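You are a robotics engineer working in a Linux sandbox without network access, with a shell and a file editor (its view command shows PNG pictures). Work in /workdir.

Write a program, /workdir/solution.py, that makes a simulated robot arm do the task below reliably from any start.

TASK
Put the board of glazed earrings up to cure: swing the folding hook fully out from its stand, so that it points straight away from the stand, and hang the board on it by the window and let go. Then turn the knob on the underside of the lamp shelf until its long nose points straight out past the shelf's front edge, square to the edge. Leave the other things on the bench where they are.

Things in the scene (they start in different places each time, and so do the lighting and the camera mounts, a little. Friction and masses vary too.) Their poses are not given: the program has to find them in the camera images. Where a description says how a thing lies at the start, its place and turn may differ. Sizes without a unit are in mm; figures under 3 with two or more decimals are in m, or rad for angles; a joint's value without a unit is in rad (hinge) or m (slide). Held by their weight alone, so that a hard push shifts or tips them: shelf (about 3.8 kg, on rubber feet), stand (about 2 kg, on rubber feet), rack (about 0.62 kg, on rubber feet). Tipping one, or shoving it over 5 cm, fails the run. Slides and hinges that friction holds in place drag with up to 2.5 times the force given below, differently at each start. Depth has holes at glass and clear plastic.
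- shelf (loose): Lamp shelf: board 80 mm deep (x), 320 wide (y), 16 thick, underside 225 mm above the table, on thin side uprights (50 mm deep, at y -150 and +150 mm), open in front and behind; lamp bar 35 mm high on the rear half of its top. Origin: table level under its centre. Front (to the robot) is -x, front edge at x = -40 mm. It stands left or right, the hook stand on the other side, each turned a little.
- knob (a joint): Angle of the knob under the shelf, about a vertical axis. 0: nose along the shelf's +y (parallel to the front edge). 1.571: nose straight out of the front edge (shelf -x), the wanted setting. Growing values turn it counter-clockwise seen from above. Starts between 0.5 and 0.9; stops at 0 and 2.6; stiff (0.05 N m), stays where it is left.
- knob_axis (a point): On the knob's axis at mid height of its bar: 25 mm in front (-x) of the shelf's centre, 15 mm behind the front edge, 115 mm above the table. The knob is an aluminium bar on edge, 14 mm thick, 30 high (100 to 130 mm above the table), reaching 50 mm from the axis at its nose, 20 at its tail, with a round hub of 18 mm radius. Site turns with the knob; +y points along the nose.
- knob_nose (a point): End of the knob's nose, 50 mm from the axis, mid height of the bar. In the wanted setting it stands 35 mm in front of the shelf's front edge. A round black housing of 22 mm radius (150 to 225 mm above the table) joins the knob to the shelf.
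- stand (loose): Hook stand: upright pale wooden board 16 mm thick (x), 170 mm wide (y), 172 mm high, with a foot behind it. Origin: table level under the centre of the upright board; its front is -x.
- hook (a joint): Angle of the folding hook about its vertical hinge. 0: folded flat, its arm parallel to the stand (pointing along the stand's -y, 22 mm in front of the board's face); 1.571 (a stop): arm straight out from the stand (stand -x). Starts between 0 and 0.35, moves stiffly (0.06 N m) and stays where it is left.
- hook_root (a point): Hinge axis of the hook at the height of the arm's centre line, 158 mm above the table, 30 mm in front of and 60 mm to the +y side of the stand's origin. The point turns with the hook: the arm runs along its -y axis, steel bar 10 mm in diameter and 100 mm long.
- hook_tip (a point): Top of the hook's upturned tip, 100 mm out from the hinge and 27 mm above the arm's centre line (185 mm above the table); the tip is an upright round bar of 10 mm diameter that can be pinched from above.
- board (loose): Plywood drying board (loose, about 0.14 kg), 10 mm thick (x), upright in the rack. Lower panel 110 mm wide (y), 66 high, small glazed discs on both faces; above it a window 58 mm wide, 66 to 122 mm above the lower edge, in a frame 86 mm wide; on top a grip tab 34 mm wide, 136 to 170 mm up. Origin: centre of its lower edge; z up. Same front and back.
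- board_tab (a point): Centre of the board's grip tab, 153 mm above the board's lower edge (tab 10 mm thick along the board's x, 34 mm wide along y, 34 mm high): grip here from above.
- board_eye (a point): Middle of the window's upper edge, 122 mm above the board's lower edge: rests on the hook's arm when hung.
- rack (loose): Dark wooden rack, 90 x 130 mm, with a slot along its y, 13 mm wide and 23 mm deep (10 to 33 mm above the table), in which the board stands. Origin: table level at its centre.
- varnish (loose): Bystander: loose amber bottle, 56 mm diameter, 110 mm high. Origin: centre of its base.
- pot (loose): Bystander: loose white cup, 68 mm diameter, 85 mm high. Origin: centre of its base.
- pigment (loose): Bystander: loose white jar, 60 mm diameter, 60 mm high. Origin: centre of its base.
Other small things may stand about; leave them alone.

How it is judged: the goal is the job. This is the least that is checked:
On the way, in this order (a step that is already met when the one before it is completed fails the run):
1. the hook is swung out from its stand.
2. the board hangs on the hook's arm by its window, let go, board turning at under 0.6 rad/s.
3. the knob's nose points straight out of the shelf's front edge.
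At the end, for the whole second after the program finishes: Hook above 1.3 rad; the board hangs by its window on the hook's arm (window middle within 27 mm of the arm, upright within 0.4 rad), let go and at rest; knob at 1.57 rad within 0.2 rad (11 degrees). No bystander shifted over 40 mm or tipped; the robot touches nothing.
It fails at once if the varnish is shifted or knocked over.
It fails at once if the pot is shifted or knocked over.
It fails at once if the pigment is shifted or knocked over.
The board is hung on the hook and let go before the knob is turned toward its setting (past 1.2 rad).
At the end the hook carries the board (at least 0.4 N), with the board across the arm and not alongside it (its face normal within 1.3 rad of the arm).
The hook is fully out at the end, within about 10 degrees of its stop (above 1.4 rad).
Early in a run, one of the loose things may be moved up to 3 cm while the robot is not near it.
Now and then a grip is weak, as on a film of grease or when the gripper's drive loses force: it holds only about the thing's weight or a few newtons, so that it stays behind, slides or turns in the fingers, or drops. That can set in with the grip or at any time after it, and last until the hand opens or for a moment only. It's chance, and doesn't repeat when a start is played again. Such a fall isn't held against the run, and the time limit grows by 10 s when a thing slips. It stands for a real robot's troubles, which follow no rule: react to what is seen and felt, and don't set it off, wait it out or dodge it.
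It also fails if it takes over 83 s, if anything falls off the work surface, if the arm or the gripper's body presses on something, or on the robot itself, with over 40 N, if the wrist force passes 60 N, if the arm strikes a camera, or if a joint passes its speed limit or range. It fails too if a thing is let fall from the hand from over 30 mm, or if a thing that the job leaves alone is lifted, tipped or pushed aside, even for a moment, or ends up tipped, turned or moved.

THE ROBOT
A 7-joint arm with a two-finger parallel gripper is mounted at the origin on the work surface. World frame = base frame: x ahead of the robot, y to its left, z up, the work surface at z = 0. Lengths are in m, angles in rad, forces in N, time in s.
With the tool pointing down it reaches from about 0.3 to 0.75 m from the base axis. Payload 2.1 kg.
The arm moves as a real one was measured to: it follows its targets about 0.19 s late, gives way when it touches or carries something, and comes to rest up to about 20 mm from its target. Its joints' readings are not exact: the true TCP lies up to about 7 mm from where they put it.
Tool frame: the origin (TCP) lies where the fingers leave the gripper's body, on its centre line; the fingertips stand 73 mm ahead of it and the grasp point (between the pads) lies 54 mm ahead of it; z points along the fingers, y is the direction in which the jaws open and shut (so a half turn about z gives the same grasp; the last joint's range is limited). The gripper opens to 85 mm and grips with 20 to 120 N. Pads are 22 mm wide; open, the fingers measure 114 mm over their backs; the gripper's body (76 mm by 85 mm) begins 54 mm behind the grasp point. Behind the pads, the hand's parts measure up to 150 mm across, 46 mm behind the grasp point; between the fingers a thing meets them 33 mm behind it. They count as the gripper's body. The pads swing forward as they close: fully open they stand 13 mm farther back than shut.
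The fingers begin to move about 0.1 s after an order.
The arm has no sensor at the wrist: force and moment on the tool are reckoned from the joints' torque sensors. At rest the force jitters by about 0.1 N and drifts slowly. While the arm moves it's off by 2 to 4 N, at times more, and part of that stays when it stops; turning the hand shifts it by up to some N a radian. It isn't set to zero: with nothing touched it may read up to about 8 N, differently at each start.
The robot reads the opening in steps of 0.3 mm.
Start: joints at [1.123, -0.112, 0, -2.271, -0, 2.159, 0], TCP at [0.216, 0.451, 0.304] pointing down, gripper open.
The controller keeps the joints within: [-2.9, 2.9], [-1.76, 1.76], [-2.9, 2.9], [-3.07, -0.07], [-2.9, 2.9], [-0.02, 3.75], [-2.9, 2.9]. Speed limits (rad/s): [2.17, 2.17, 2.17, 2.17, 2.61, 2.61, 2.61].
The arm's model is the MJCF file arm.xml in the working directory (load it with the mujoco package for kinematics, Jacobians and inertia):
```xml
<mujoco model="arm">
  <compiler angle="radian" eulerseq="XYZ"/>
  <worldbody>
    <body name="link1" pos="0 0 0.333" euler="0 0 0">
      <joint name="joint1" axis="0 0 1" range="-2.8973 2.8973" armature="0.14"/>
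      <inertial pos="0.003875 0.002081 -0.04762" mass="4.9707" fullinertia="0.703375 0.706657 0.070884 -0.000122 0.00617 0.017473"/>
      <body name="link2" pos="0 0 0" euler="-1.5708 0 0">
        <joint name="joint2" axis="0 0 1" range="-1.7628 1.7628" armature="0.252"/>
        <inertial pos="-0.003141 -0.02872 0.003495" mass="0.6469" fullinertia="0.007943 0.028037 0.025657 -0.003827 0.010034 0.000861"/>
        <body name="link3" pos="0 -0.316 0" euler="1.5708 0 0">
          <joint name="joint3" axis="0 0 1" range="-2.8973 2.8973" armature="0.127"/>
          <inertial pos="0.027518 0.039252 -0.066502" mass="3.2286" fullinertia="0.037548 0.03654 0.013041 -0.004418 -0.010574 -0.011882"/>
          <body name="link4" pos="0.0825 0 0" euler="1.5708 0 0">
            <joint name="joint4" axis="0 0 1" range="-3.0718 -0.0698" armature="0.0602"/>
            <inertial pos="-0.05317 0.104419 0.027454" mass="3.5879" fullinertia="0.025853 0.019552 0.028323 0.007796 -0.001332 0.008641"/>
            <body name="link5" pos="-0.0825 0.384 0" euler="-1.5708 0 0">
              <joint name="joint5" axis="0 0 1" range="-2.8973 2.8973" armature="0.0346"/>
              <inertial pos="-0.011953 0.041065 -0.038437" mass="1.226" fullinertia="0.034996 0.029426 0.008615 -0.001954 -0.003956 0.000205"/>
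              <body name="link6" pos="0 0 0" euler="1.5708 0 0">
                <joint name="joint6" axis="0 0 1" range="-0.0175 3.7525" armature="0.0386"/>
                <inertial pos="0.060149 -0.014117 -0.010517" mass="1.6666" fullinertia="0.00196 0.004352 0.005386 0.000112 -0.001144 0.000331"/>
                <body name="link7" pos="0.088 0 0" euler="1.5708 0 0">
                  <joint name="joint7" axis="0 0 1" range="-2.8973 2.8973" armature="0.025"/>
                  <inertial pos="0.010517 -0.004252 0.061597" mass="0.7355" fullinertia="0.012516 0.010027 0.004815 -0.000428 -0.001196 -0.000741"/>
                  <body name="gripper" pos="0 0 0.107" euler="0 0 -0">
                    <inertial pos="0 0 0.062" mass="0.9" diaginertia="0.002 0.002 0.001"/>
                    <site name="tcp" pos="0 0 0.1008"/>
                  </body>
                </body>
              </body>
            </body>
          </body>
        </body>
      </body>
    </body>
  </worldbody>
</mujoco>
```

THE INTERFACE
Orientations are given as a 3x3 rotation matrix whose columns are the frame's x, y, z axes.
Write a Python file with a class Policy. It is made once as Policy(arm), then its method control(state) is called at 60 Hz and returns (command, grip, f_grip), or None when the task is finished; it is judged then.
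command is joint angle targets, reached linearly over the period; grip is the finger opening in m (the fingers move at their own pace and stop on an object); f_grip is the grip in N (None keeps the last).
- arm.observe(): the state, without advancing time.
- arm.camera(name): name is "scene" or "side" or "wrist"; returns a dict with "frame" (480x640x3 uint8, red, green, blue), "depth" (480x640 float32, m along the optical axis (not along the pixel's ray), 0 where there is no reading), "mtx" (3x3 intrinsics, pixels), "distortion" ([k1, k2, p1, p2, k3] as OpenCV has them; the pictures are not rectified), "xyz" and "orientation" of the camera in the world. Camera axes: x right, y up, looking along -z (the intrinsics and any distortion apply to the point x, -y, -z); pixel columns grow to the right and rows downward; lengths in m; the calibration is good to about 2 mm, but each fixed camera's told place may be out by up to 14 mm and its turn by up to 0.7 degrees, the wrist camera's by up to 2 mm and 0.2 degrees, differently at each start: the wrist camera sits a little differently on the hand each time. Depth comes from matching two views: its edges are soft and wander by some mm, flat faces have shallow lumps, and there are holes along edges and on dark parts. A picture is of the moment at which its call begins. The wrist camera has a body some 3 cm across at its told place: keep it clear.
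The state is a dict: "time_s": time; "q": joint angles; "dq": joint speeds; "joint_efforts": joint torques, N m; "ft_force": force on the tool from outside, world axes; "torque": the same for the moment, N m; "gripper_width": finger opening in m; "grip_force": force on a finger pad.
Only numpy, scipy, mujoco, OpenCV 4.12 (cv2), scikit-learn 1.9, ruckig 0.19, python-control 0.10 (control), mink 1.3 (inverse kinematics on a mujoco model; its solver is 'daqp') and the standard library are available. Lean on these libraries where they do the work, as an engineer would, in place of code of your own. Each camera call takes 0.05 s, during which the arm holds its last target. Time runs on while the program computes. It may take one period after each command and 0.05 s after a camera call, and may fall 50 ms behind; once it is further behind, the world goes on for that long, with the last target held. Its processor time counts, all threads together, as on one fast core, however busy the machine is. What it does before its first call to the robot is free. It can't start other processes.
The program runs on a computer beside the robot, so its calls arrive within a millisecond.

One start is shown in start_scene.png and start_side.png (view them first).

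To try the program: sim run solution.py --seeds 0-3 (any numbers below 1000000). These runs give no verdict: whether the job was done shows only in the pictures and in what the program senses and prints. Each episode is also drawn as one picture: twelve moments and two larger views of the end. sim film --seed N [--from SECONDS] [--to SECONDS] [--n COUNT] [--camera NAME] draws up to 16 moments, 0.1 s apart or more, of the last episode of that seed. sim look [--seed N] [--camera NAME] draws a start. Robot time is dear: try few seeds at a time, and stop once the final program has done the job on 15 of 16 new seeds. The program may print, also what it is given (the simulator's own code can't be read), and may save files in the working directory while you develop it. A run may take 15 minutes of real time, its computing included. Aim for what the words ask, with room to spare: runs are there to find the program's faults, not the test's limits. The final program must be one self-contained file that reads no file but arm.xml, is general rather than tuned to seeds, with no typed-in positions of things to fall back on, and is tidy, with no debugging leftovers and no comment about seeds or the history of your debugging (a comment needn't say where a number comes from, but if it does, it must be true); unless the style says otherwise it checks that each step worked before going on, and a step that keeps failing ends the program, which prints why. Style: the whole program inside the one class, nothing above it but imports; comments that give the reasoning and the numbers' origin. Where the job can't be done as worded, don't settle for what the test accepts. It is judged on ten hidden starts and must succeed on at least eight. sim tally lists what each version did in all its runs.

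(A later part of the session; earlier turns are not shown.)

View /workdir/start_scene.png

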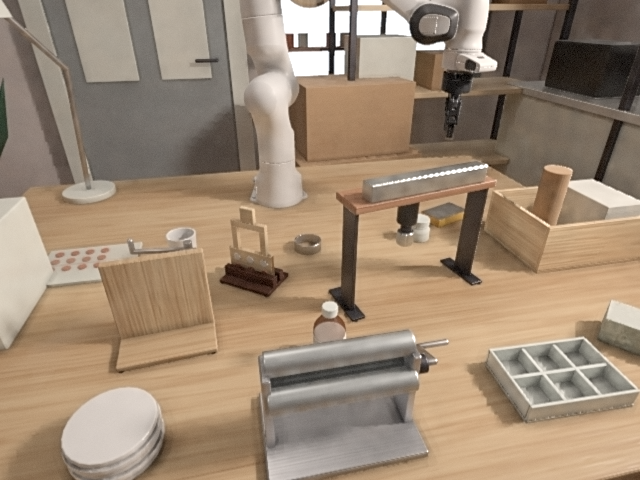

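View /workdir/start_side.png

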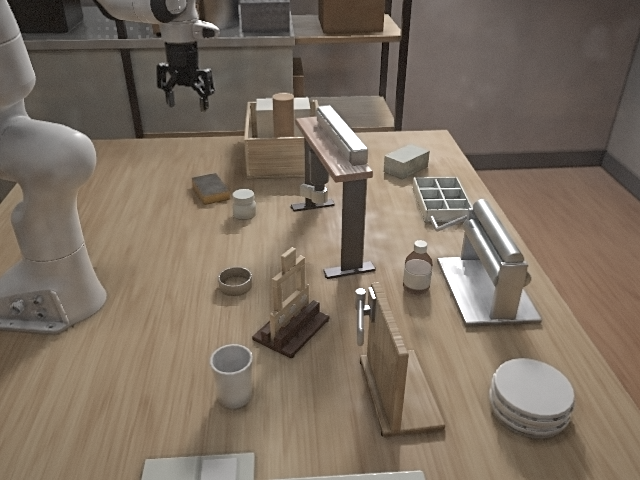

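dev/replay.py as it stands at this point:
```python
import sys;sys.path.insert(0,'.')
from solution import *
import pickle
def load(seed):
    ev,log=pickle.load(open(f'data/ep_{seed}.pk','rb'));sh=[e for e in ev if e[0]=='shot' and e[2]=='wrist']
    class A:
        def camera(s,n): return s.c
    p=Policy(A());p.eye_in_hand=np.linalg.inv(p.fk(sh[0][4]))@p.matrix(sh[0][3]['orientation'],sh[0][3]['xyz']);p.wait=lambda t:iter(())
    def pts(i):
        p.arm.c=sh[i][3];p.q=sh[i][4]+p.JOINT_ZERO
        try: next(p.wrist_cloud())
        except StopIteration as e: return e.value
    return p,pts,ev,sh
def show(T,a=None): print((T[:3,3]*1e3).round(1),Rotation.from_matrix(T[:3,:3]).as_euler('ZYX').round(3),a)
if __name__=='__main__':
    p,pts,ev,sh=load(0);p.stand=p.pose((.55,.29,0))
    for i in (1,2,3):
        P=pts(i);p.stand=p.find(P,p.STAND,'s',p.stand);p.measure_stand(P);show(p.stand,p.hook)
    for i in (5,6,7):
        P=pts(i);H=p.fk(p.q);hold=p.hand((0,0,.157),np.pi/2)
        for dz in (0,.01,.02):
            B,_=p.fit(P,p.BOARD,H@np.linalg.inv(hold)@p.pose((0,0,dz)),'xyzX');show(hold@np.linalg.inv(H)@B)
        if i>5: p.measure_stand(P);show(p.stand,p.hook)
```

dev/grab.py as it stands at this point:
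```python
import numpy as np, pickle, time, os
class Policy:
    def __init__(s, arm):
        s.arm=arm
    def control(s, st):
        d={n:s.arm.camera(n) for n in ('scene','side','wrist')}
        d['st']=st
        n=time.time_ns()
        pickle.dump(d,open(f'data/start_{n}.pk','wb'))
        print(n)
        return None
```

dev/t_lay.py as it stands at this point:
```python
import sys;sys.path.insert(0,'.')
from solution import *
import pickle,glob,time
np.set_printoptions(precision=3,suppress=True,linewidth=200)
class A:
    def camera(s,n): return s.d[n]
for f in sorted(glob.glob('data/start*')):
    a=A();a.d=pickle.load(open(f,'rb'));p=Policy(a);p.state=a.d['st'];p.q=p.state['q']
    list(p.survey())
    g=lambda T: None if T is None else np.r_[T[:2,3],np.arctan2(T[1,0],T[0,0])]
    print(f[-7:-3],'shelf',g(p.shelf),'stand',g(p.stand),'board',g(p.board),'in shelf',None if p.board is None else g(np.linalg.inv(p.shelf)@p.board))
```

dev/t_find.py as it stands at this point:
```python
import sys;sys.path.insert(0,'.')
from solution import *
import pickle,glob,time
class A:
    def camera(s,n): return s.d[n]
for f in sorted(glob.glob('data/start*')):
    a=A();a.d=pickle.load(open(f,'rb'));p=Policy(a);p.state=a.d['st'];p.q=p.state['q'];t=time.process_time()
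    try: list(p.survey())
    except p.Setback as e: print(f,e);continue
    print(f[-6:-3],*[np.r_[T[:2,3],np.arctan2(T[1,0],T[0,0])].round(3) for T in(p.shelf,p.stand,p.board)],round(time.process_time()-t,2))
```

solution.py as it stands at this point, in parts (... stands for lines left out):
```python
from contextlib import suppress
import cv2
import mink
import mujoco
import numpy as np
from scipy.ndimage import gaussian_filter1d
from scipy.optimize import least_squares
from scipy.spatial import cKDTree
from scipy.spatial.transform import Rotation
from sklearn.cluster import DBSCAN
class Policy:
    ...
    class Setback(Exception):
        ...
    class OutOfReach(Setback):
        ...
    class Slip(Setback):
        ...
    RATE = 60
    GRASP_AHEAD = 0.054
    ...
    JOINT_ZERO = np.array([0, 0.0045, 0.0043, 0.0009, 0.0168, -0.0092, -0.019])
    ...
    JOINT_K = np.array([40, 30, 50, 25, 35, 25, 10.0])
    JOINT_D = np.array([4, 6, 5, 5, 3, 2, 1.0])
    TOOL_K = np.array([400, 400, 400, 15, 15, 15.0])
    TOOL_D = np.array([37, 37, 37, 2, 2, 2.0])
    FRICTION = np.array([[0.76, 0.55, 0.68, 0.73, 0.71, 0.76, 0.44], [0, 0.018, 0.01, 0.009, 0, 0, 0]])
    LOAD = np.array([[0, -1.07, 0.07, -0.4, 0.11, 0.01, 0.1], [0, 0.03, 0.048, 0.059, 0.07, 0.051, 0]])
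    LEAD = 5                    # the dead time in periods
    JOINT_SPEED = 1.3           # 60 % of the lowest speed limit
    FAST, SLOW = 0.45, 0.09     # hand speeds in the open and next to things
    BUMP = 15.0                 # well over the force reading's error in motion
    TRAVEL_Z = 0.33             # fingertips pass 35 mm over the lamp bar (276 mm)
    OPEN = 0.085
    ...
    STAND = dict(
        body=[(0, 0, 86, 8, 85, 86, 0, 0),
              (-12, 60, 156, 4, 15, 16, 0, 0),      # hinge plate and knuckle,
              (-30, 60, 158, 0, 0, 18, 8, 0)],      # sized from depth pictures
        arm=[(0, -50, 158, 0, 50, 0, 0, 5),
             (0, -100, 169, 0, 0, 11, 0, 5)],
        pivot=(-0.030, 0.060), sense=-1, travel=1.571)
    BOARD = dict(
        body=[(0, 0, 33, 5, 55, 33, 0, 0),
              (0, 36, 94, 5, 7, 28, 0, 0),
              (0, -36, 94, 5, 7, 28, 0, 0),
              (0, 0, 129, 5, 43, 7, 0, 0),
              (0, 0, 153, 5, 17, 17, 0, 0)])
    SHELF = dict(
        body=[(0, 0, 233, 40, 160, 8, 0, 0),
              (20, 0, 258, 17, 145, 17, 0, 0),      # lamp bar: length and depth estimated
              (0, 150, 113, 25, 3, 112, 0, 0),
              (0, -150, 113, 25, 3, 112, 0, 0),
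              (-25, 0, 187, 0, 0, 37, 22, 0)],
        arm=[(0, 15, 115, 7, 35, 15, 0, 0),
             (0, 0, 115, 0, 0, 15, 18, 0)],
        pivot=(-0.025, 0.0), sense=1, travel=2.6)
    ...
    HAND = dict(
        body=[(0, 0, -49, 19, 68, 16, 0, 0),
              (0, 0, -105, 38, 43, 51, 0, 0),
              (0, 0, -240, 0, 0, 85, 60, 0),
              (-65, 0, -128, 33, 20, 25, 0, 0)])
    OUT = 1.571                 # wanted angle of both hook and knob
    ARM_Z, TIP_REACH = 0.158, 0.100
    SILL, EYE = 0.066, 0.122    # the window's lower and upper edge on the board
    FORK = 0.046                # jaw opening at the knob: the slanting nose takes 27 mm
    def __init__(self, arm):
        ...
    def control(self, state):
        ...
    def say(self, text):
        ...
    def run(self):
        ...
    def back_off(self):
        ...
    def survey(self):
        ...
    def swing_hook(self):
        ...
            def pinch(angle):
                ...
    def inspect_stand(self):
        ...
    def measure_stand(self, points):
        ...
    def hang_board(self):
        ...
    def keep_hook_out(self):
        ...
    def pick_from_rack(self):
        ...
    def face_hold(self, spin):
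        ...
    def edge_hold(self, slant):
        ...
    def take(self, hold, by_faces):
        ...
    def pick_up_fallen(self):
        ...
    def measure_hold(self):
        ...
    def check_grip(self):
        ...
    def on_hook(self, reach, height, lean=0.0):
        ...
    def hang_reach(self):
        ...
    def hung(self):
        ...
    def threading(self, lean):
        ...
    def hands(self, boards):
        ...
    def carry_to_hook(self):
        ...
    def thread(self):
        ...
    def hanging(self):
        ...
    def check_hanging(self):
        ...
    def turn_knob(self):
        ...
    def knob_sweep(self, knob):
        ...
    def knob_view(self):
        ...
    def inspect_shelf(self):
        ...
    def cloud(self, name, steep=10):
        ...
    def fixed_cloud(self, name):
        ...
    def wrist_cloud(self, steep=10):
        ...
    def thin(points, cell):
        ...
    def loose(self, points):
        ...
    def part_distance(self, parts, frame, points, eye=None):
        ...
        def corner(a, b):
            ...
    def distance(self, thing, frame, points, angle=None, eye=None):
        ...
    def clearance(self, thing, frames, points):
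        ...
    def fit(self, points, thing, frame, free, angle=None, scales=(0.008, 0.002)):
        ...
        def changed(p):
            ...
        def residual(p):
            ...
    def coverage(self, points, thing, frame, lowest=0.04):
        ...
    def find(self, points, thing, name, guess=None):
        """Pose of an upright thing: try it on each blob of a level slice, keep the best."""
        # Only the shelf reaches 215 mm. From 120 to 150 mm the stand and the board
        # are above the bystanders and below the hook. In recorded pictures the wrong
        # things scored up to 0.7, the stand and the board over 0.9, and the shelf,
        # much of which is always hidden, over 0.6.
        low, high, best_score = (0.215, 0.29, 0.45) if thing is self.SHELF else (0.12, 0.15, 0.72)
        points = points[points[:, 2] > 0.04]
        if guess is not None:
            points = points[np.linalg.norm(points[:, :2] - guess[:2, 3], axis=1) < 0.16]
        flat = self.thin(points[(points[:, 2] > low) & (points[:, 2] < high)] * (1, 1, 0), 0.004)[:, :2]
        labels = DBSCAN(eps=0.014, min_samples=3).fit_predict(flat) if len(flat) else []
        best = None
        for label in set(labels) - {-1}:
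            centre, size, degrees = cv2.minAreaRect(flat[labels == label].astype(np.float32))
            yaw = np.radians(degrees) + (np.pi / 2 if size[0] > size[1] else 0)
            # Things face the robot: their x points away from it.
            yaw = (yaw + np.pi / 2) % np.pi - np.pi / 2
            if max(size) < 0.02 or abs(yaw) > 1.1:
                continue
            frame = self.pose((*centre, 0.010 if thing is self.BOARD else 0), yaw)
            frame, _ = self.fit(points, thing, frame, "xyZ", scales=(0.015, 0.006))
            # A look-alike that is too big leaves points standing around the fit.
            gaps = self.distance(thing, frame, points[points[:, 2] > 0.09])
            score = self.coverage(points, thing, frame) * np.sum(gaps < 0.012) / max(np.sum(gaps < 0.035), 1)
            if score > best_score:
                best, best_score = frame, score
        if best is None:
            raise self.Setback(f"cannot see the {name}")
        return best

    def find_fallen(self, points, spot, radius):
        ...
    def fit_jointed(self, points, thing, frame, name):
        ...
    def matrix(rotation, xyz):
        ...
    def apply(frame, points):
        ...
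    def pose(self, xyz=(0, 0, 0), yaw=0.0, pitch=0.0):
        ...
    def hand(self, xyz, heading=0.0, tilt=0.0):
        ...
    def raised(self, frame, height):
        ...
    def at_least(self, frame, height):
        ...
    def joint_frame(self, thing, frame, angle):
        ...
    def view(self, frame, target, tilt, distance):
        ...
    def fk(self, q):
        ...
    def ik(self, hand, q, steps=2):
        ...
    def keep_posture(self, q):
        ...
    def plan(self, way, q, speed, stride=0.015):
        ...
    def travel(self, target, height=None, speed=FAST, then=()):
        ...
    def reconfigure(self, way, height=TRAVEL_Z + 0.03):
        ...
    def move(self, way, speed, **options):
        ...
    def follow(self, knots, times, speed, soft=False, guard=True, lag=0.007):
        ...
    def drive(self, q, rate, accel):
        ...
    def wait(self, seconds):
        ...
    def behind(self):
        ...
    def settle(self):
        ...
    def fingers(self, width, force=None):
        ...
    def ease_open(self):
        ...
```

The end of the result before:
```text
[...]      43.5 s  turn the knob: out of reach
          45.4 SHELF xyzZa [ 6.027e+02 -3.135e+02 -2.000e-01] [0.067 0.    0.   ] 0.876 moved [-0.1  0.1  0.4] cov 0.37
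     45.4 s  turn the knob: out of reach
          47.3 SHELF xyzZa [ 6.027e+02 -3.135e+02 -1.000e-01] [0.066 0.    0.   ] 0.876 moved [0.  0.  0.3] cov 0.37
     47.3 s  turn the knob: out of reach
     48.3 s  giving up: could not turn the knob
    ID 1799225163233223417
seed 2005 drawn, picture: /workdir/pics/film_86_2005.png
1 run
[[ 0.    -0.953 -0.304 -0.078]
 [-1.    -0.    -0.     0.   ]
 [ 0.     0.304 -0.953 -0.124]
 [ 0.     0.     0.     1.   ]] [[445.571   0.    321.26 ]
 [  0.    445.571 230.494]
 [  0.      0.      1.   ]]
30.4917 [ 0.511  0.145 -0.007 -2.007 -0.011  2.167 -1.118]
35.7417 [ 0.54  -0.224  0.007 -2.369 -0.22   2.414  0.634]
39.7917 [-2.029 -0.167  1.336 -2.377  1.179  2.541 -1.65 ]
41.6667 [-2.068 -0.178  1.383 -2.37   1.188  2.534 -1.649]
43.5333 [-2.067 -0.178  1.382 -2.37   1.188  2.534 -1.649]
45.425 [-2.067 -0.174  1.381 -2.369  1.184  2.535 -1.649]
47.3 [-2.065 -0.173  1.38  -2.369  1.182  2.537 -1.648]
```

```bash
cd /workdir && cat > dev/t_k.py <<'E'
from replay import *
np.set_printoptions(precision=3,suppress=True,linewidth=200)
p,pts,ev,sh=load(2005)
p.shelf=p.pose((.6028,-.3136,0),.064)
q=sh[-5][4]+p.JOINT_ZERO;p.keep_posture(q)
o=p.ik
def ik(h,q,steps=2):
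    r=o(h,q,steps);print(r,abs(p.fk(r)-h).max().round(4));return r
p.ik=ik
sw=p.knob_sweep(.878)
try: p.plan([sw[0]@p.pose((0,0,-.05))],q,.25)
except p.OutOfReach: print('X')
E
cd dev && cd .. && PYTHONDONTWRITEBYTECODE=1 python -c "import sys;sys.path.insert(0,'dev');exec(open('dev/t_k.py').read())"
```

```text
[-2.016 -0.154  1.368 -2.398  1.248  2.604 -1.655] 0.0
[-2.008 -0.128  1.405 -2.416  1.292  2.691 -1.64 ] 0.0001
[-2.009 -0.071  1.457 -2.431  1.319  2.805 -1.621] 0.0004
[-1.958  0.058  1.468 -2.449  1.281  2.979 -1.575] 0.0012
[-1.84   0.154  1.404 -2.452  1.29   3.124 -1.559] 0.0005
[-1.765  0.259  1.385 -2.439  1.341  3.272 -1.59 ] 0.0016
[-1.729  0.368  1.396 -2.46   1.233  3.422 -1.47 ] 0.0076
[-1.659  0.382  1.335 -2.51   1.029  3.505 -1.213] 0.0034
[-1.546  0.387  1.239 -2.528  0.935  3.572 -1.054] 0.0007
```

```bash
cd /workdir && mkdir -p looks && time (for s in $(seq 5000 5119); do f=$(sim look --seed $s --camera side | sed 's/picture: //'); mv $f looks/$s.png; done); python - <<'E'
import cv2,numpy as np
for k in range(3):
    ims=[]
    for s in range(5000+40*k,5040+40*k):
        im=cv2.resize(cv2.imread(f'looks/{s}.png')[70:470,180:500],(224,280),interpolation=cv2.INTER_AREA);im=cv2.convertScaleAbs(im,alpha=1.35);cv2.putText(im,str(s),(3,14),0,.5,(0,255,255),1);ims.append(im)
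    cv2.imwrite(f'pics/m{k}.png',np.vstack([np.hstack(ims[i:i+8]) for i in range(0,40,8)]))
E
```

```text

real	3m57.061s
user	0m3.396s
sys	0m0.851s
```

View /workdir/pics/m0.png

View /workdir/pics/m1.png

View /workdir/pics/m2.png

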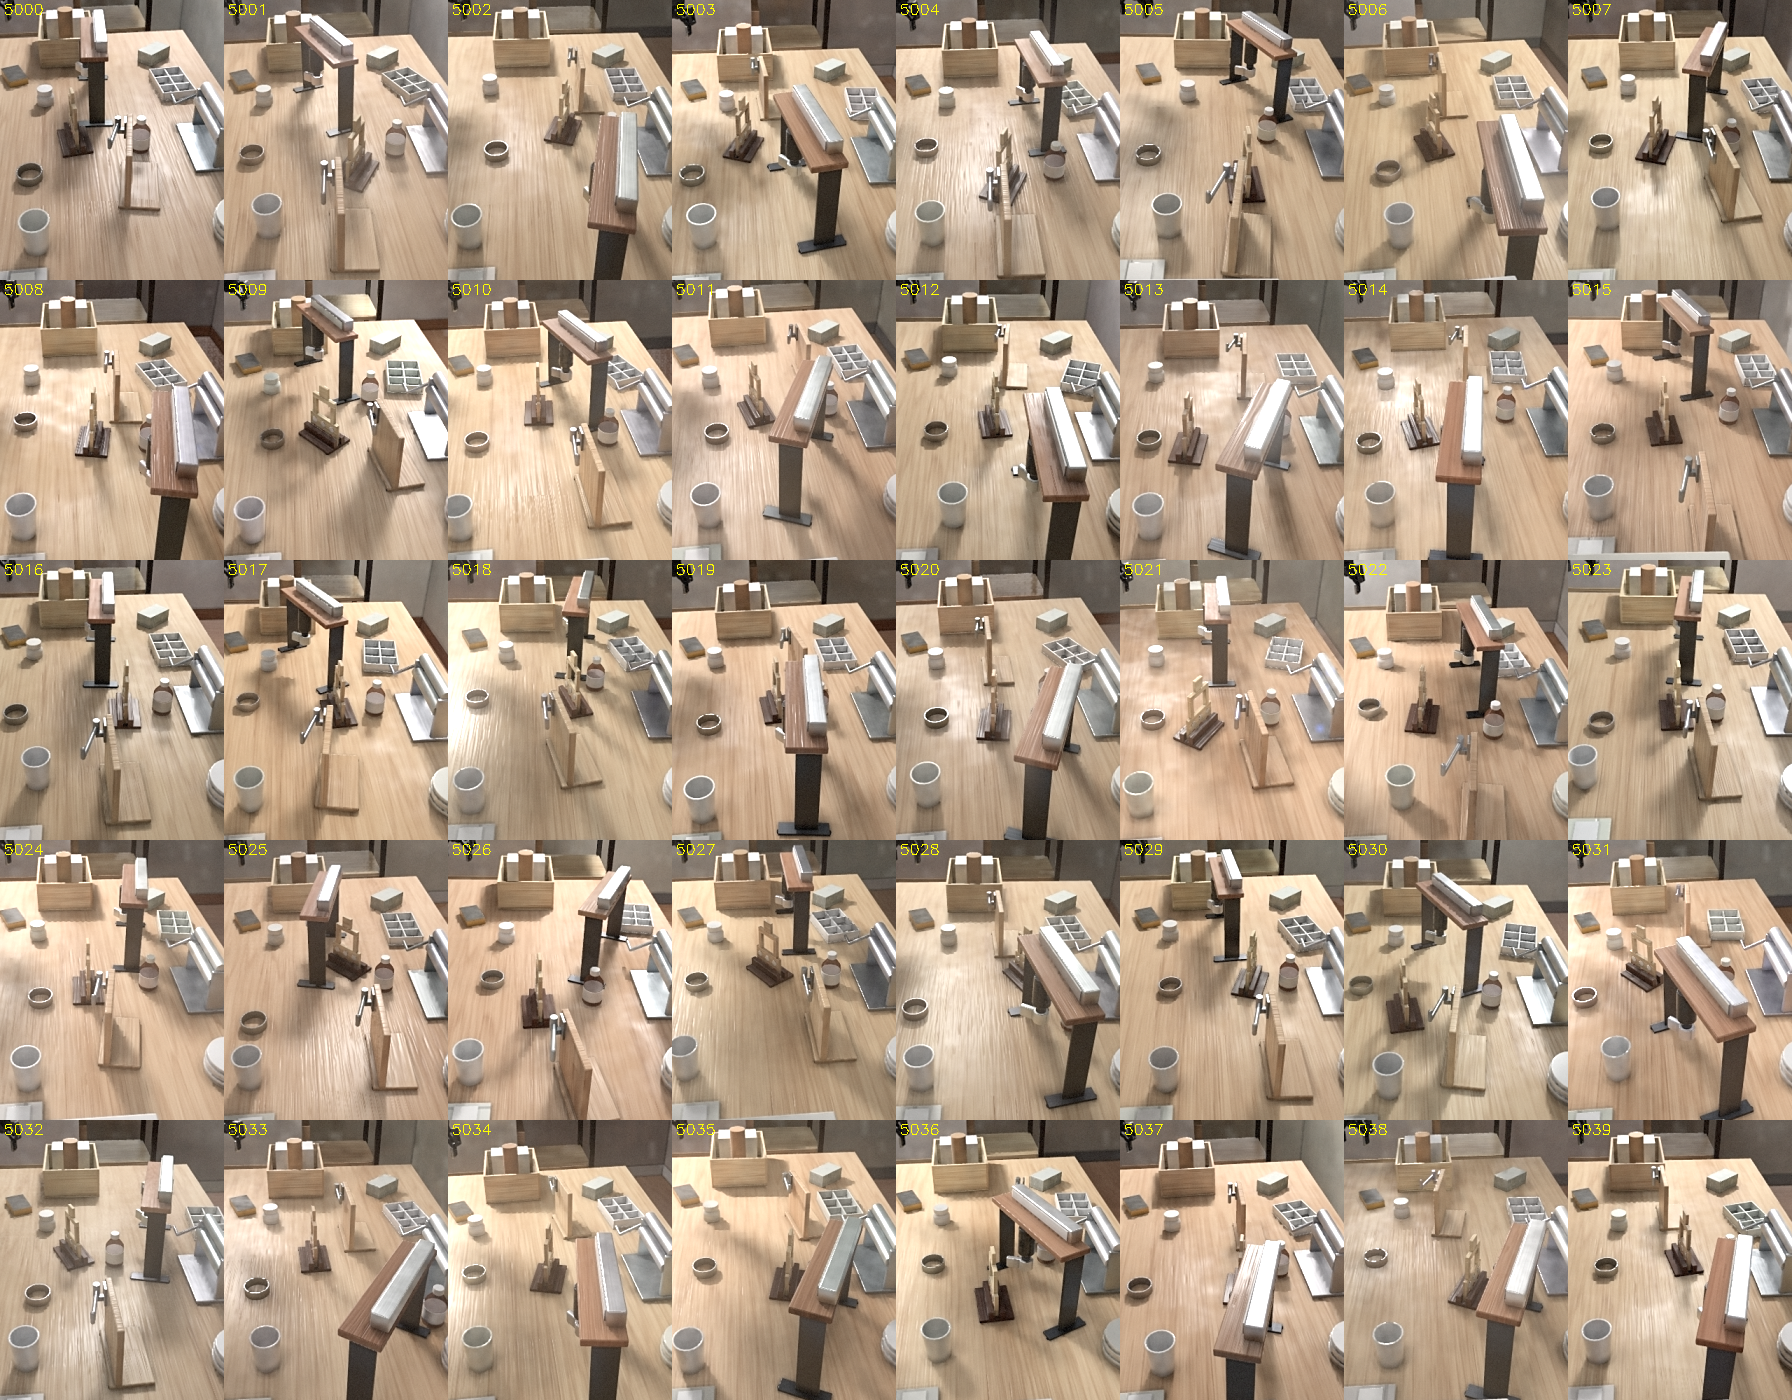

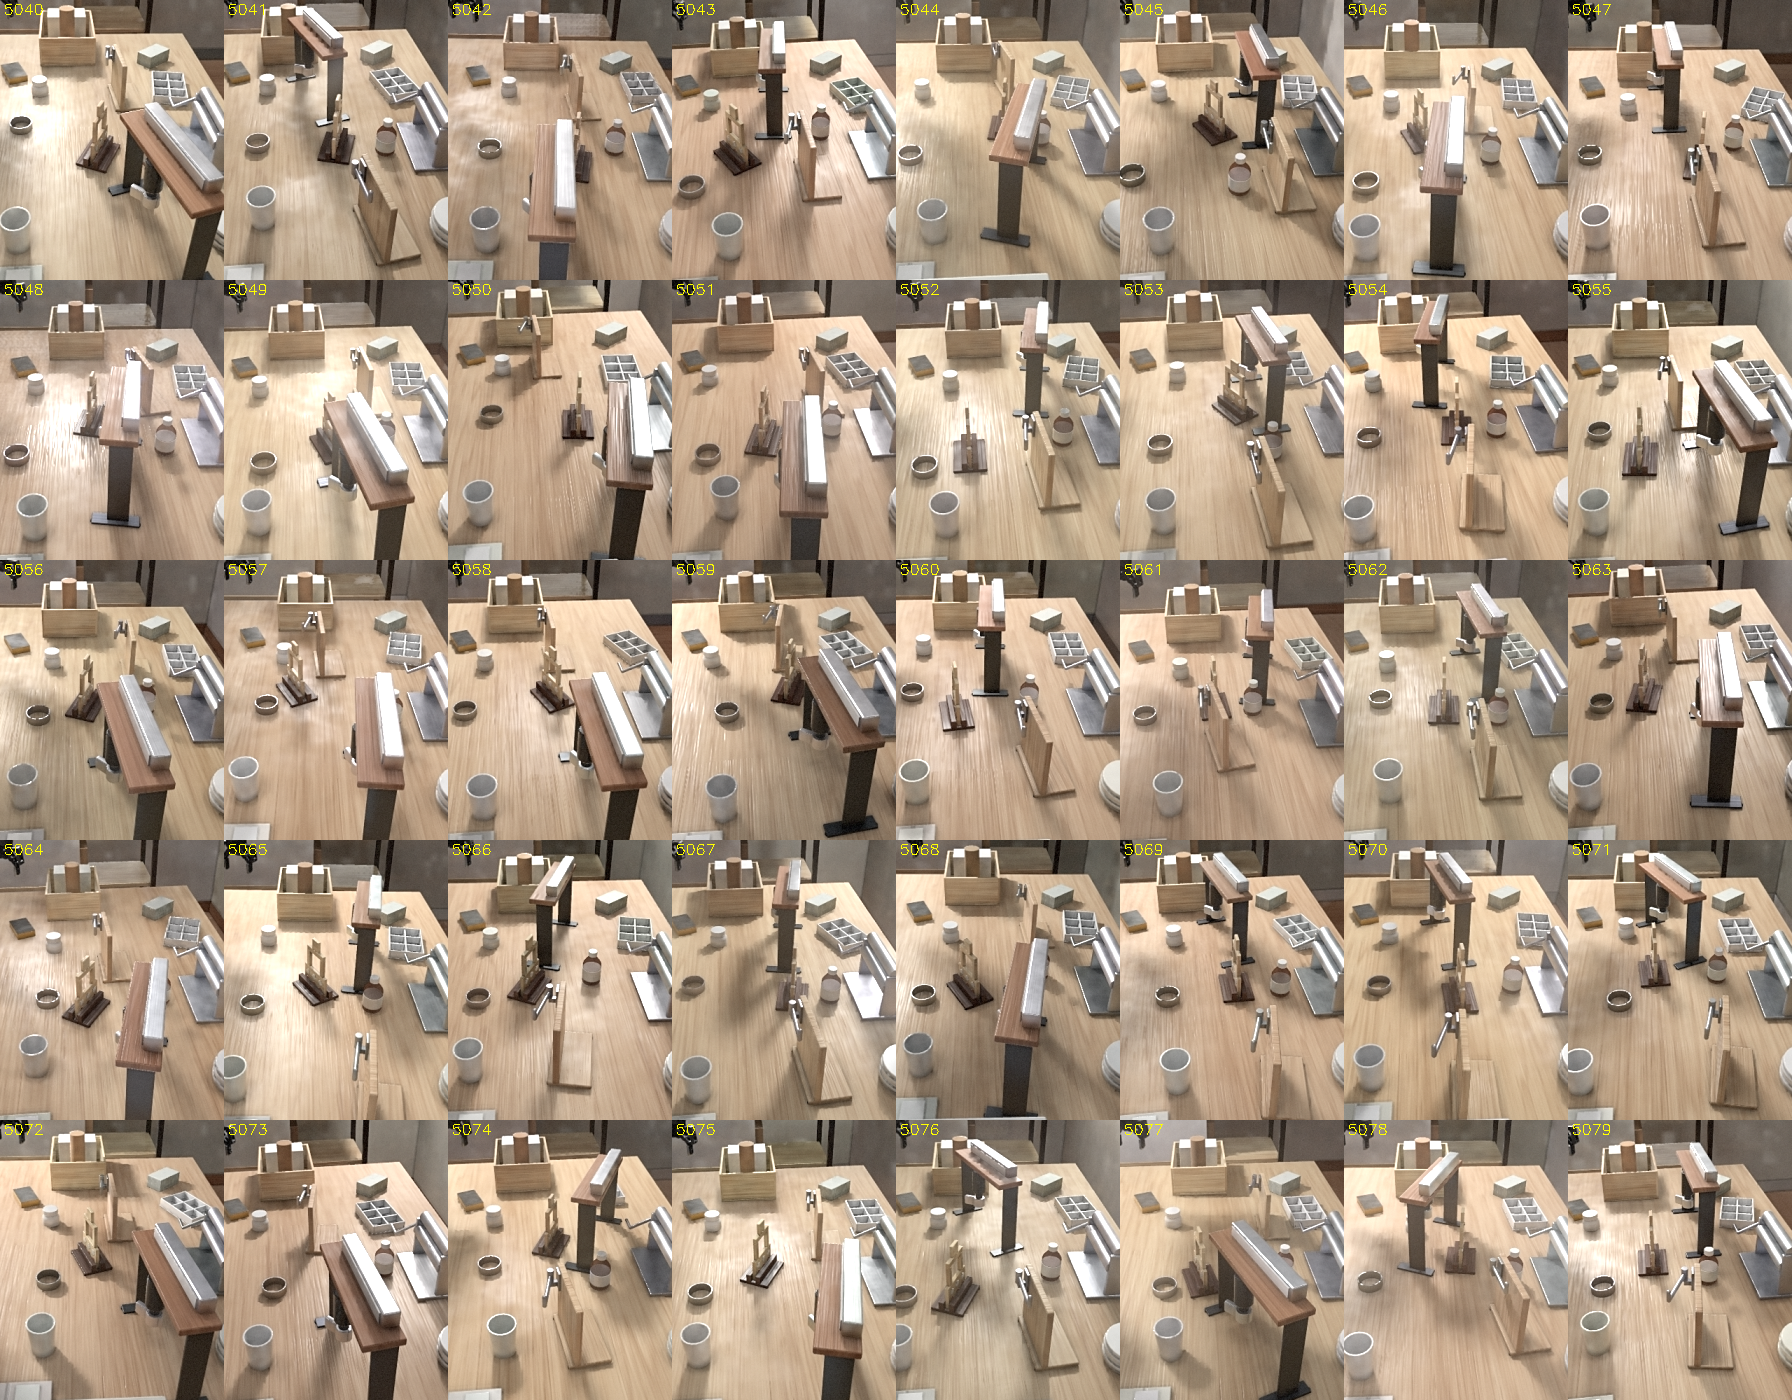

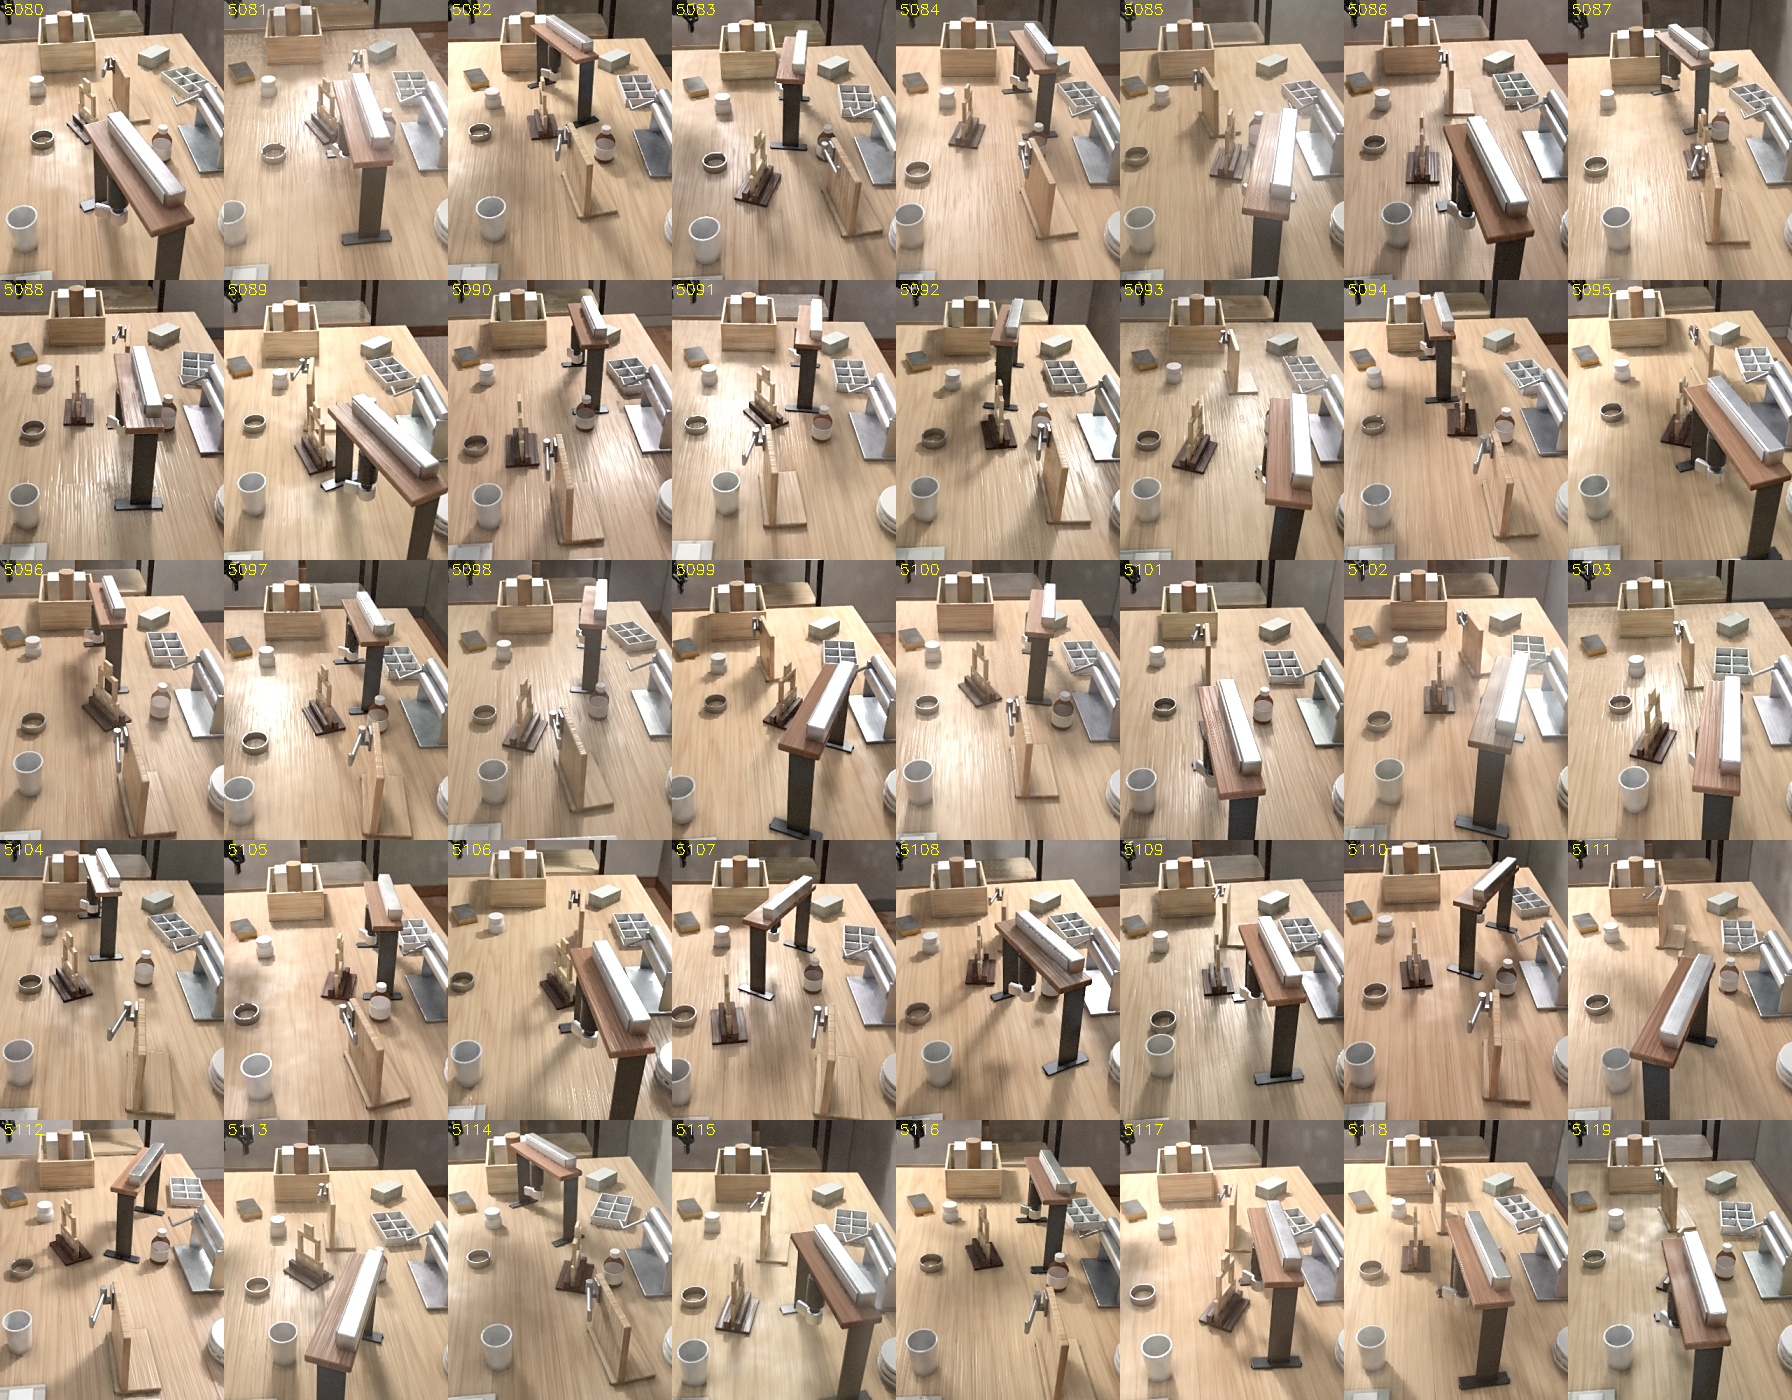

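```bash
cd /workdir && for s in 5025 5078 5008 5010 5036 5053 5074 5081 5091 5105 5101 5111 5042 5037 5019 5028 5050 5119; do sim run dev/grab.py --seeds $s >/dev/null; mv $(ls -t data/start_1* | head -1) data/start_$s.pk; done; python dev/t_lay.py | tail -18
```

```text
_019 shelf [ 0.659  0.243 -0.207] stand [ 0.626 -0.302  0.019] board [ 0.543  0.035 -0.048] in shelf [-0.07  -0.228  0.16 ]
_020 shelf [0.611 0.281 0.127] stand [ 0.576 -0.372  0.202] board [ 0.593 -0.046 -0.251] in shelf [-0.059 -0.322 -0.378]
_021 shelf [ 0.595 -0.191 -0.41 ] stand [ 0.576  0.307 -0.148] board [ 0.503 -0.052  0.608] in shelf [-0.14   0.091  1.018]
_022 shelf [0.639 0.302 0.059] stand [ 0.549 -0.232  0.127] board [0.588 0.039 0.049] in shelf [-0.066 -0.26  -0.01 ]
_023 shelf [ 0.544 -0.333 -0.164] stand [ 0.606  0.253 -0.12 ] board [0.55  0.053 0.031] in shelf [-0.057  0.382  0.195]
2001 shelf [ 0.519  0.158 -0.258] stand [ 0.575 -0.315  0.101] board [ 0.608  0.121 -0.095] in shelf [ 0.095 -0.013  0.164]
2005 shelf [ 0.598 -0.316  0.058] stand [0.581 0.206 0.063] board [0.466 0.005 0.205] in shelf [-0.114  0.328  0.148]
5008 shelf [ 0.64  -0.298 -0.195] stand [ 0.584  0.156 -0.088] board [ 0.499 -0.018 -0.165] in shelf [-0.193  0.248  0.03 ]
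5010 shelf [0.627 0.159 0.312] stand [ 0.603 -0.276  0.046] board None in shelf None
5019 shelf [ 0.573 -0.253 -0.105] stand [0.618 0.173 0.158] board [0.534 0.028 0.085] in shelf [-0.068  0.276  0.191]
5025 shelf [ 0.521  0.193 -0.227] stand [ 0.619 -0.269 -0.044] board [0.586 0.137 0.705] in shelf [ 0.076 -0.04   0.931]
5028 shelf [ 0.636 -0.235  0.202] stand [0.541 0.267 0.027] board [0.612 0.063 0.47 ] in shelf [0.037 0.297 0.268]
5036 shelf [ 0.623 -0.109  0.389] stand [ 0.665  0.207 -0.313] board None in shelf None
5037 shelf [ 0.564 -0.359 -0.309] stand [0.617 0.205 0.106] board [ 0.582 -0.087 -0.311] in shelf [-0.066  0.264 -0.002]
5042 shelf [ 0.503 -0.368 -0.052] stand [0.606 0.231 0.074] board [ 0.581 -0.082 -0.201] in shelf [ 0.063  0.29  -0.149]
5050 shelf [ 0.646 -0.309 -0.19 ] stand [0.482 0.351 0.066] board [ 0.588 -0.006 -0.089] in shelf [-0.114  0.287  0.101]
5053 shelf [0.642 0.134 0.104] stand [ 0.587 -0.322  0.061] board [0.557 0.101 0.55 ] in shelf [-0.089 -0.024  0.445]
5074 shelf [ 0.66   0.143 -0.391] stand [ 0.525 -0.271  0.141] board [ 0.527  0.144 -0.372] in shelf [-0.123 -0.05   0.018]
Traceback (most recent call last):
  File "/workdir/dev/t_lay.py", line 9, in <module>
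    list(p.survey())
    ~~~~^^^^^^^^^^^^
  File "/workdir/solution.py", line 180, in survey
    self.stand, self.hook = self.find(points, self.STAND, "stand"), 0.0
                            ~~~~~~~~~^^^^^^^^^^^^^^^^^^^^^^^^^^^^^
  File "/workdir/solution.py", line 711, in find
    raise self.Setback(f"cannot see the {name}")
solution.Policy.Setback: cannot see the stand
```

```bash
cd /workdir && sed -i 's/^    list(p.survey())/    try: list(p.survey())\n    except p.Setback as e: print(f,e);continue/' dev/t_lay.py && python dev/t_lay.py | tail -8; python - <<'E'
import pickle,cv2,numpy as np
ims=[]
for s in (5078,5025,5010,5036,5053,5081):
    d=pickle.load(open(f'data/start_{s}.pk','rb'));im=np.hstack([d['scene']['frame'][100:420,60:580],d['side']['frame'][80:400,150:510]])[...,::-1].copy();cv2.putText(im,str(s),(3,20),0,.7,(0,255,255),2);ims.append(im)
cv2.imwrite('pics/m.png',np.vstack([np.hstack(ims[i:i+2]) for i in (0,2,4)]))
E
```

View /workdir/pics/m.png

```text
5074 shelf [ 0.66   0.143 -0.391] stand [ 0.525 -0.271  0.141] board [ 0.527  0.144 -0.372] in shelf [-0.123 -0.05   0.018]
data/start_5078.pk cannot see the stand
5081 shelf [ 0.588 -0.188  0.033] stand [ 0.685  0.197 -0.11 ] board [0.532 0.081 0.422] in shelf [-0.047  0.271  0.389]
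5091 shelf [ 0.658  0.265 -0.145] stand [ 0.509 -0.268  0.058] board [0.51  0.082 0.53 ] in shelf [-0.12  -0.202  0.675]
5101 shelf [ 0.504 -0.333  0.079] stand [ 0.493  0.232 -0.017] board [ 0.507 -0.078  0.115] in shelf [0.024 0.254 0.036]
5105 shelf [ 0.7    0.145 -0.105] stand [ 0.573 -0.304  0.147] board None in shelf None
5111 shelf [ 0.53  -0.337 -0.388] stand [ 0.542  0.335 -0.171] board [ 0.559 -0.066 -0.251] in shelf [-0.076  0.262  0.136]
5119 shelf [ 0.548 -0.321  0.041] stand [0.569 0.31  0.15 ] board [ 0.563 -0.037 -0.565] in shelf [ 0.027  0.283 -0.606]
```

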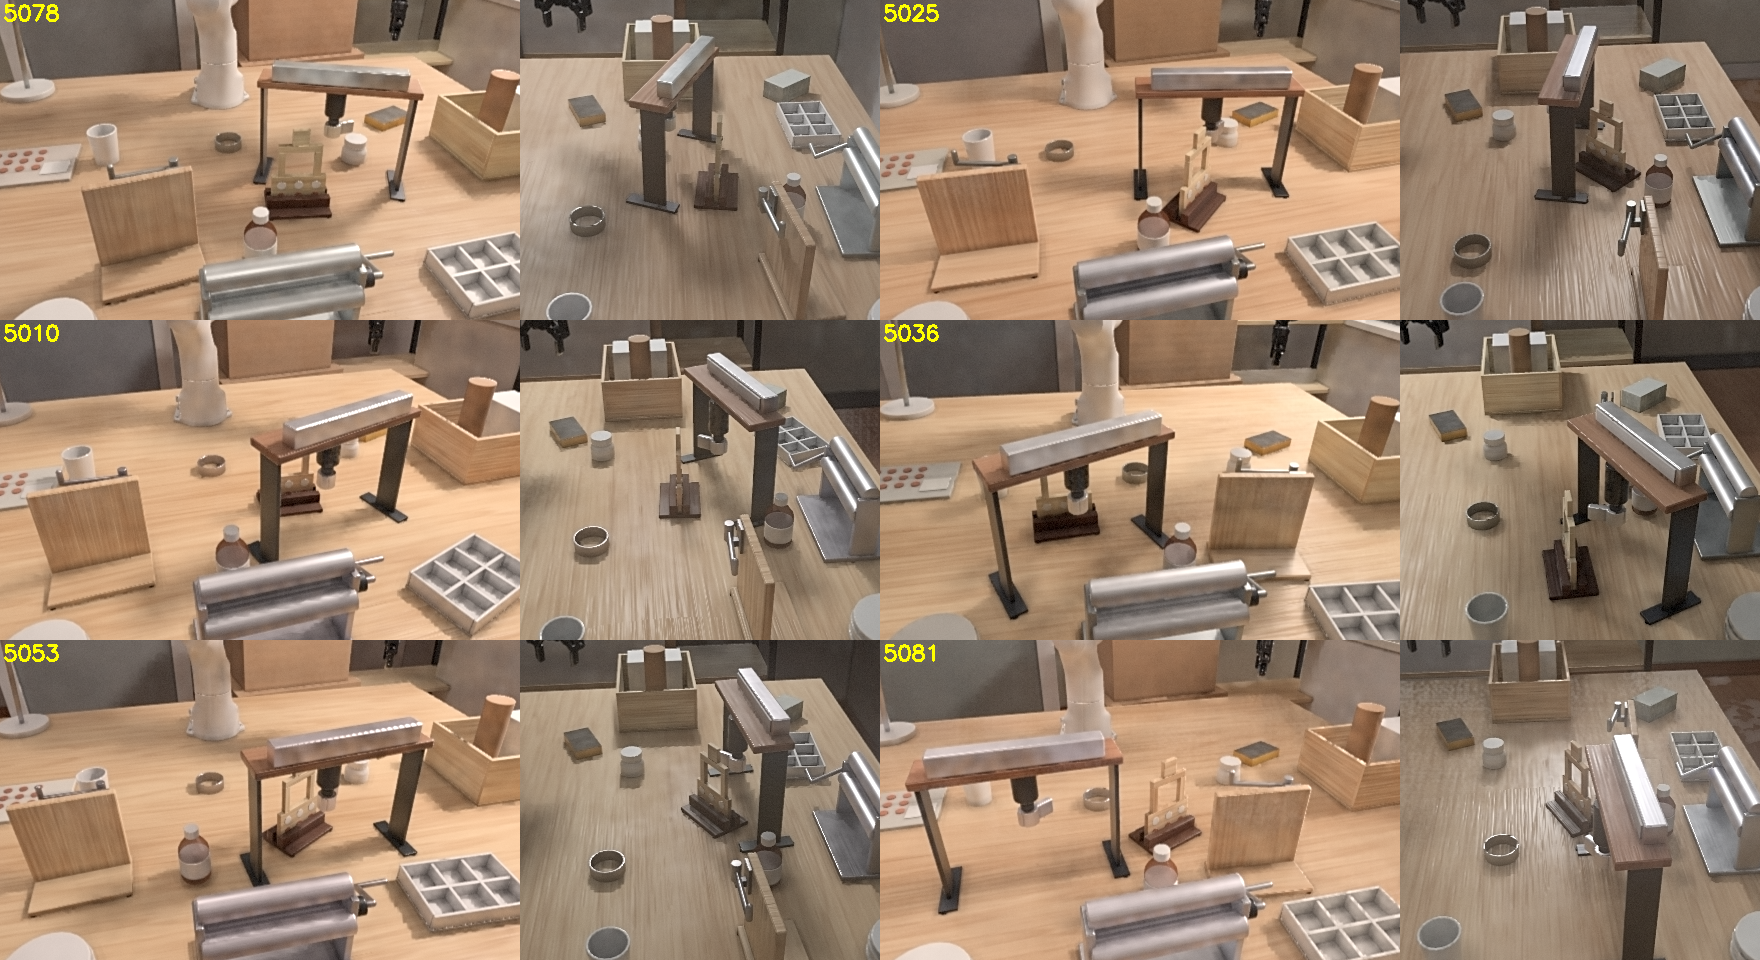

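```bash
cd /workdir && cat > dev/t_s.py <<'E'
import sys;sys.path.insert(0,'.')
import pickle,glob,time
src=open('solution.py').read().replace("            if score > best_score:\n                best, best_score = frame, score\n        if best is None:\n            raise self.Setback(f","            self.L.append((name,round(score,2),round(self.coverage(points, thing, frame),2),frame[:2,3].round(2).tolist()))\n            if score > best_score:\n                best, best_score = frame, score\n        if best is None:\n            raise self.Setback(f")
exec(src)
class A:
    def camera(s,n): return s.d[n]
for f in sorted(glob.glob('data/start*')):
    a=A();a.d=pickle.load(open(f,'rb'));p=Policy(a);p.state=a.d['st'];p.q=p.state['q'];p.L=[]
    try: list(p.survey())
    except p.Setback as e: print(e,p.L)
    print(f[-7:-3],*[(n,[float(x) for x in sorted([l[1] for l in p.L if l[0]==n])[::-1][:2]]) for n in('shelf','stand','board')])
E
python dev/t_s.py
```

```text
_000 ('shelf', [0.69]) ('stand', [0.99, 0.99]) ('board', [0.98, 0.34])
_001 ('shelf', [0.82]) ('stand', [0.99, 0.96]) ('board', [0.98, 0.33])
_002 ('shelf', [0.8]) ('stand', [0.96, 0.51]) ('board', [0.92, 0.37])
_003 ('shelf', [0.71]) ('stand', [0.99, 0.54]) ('board', [0.98, 0.34])
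_004 ('shelf', [0.73]) ('stand', [0.97, 0.57]) ('board', [1.0, 0.36])
_005 ('shelf', [0.68]) ('stand', [0.99, 0.68]) ('board', [0.98])
_006 ('shelf', [0.78]) ('stand', [0.97, 0.54]) ('board', [1.0, 0.4])
_007 ('shelf', [0.62, 0.62]) ('stand', [0.99, 0.58]) ('board', [0.98, 0.27])
_008 ('shelf', [0.64]) ('stand', [0.98, 0.54]) ('board', [1.0])
_009 ('shelf', [0.79]) ('stand', [0.98, 0.63]) ('board', [1.0])
_010 ('shelf', [0.71]) ('stand', [0.98, 0.58]) ('board', [1.0, 0.49])
_011 ('shelf', [0.81]) ('stand', [0.97, 0.66]) ('board', [1.0, 0.47])
_012 ('shelf', [0.65]) ('stand', [0.97, 0.97]) ('board', [1.0, 0.32])
_013 ('shelf', [0.77]) ('stand', [0.99, 0.63]) ('board', [1.0, 0.3])
_014 ('shelf', [0.73]) ('stand', [0.99, 0.6]) ('board', [0.99, 0.42])
_015 ('shelf', [0.83]) ('stand', [0.99]) ('board', [])
_016 ('shelf', [0.74]) ('stand', [0.98, 0.97]) ('board', [1.0, 0.37])
_017 ('shelf', [0.66]) ('stand', [0.98, 0.92]) ('board', [0.99, 0.35])
_018 ('shelf', [0.64]) ('stand', [0.98, 0.63]) ('board', [0.98])
_019 ('shelf', [0.7, 0.68]) ('stand', [0.98, 0.57]) ('board', [0.95])
_020 ('shelf', [0.73]) ('stand', [0.97, 0.61]) ('board', [1.0, 0.41])
_021 ('shelf', [0.65]) ('stand', [0.98, 0.54]) ('board', [1.0, 0.34])
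_022 ('shelf', [0.8]) ('stand', [0.98, 0.61]) ('board', [1.0, 0.37])
_023 ('shelf', [0.72]) ('stand', [0.95, 0.41]) ('board', [0.99, 0.31])
2001 ('shelf', [0.68]) ('stand', [0.99, 0.99]) ('board', [0.99])
2005 ('shelf', [0.63]) ('stand', [0.96, 0.96]) ('board', [0.94, 0.3])
5008 ('shelf', [0.76]) ('stand', [0.98, 0.5]) ('board', [1.0, 0.3])
5010 ('shelf', [0.77]) ('stand', [0.99, 0.99]) ('board', [0.27])
5019 ('shelf', [0.74]) ('stand', [0.99, 0.57]) ('board', [0.98, 0.33])
5025 ('shelf', [0.58]) ('stand', [0.99, 0.7]) ('board', [0.95])
5028 ('shelf', [0.72]) ('stand', [0.95, 0.62]) ('board', [1.0, 0.63])
5036 ('shelf', [0.8]) ('stand', [0.97, 0.43]) ('board', [0.32, 0.32])
5037 ('shelf', [0.81]) ('stand', [0.97, 0.55]) ('board', [0.99, 0.32])
5042 ('shelf', [0.65]) ('stand', [0.98, 0.98]) ('board', [0.98, 0.51])
5050 ('shelf', [0.76]) ('stand', [1.0, 0.57]) ('board', [1.0, 0.41])
5053 ('shelf', [0.7]) ('stand', [0.97, 0.97]) ('board', [0.97, 0.35])
5074 ('shelf', [0.62]) ('stand', [0.99, 0.51]) ('board', [0.81, 0.28])
cannot see the stand [('shelf', np.float64(0.61), np.float64(0.64), [0.48, 0.18]), ('stand', np.float64(0.72), np.float64(0.98), [0.66, -0.21]), ('stand', np.float64(0.71), np.float64(0.97), [0.66, -0.2]), ('stand', np.float64(0.71), np.float64(0.97), [0.66, -0.21]), ('stand', np.float64(0.49), np.float64(0.55), [0.81, 0.02]), ('stand', np.float64(0.57), np.float64(0.57), [0.56, 0.1]), ('stand', np.float64(0.59), np.float64(0.59), [0.56, 0.09]), ('stand', np.float64(0.44), np.float64(0.46), [0.41, 0.69])]
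5078 ('shelf', [0.61]) ('stand', [0.72, 0.71]) ('board', [])
5081 ('shelf', [0.7]) ('stand', [0.95, 0.64]) ('board', [1.0, 0.32])
5091 ('shelf', [0.69]) ('stand', [0.99, 0.63]) ('board', [1.0, 0.33])
5101 ('shelf', [0.8]) ('stand', [0.99, 0.97]) ('board', [1.0, 0.47])
5105 ('shelf', [0.69]) ('stand', [0.93, 0.38]) ('board', [0.38])
5111 ('shelf', [0.74]) ('stand', [0.99, 0.57]) ('board', [1.0, 0.36])
5119 ('shelf', [0.68]) ('stand', [0.98, 0.54]) ('board', [1.0])
```

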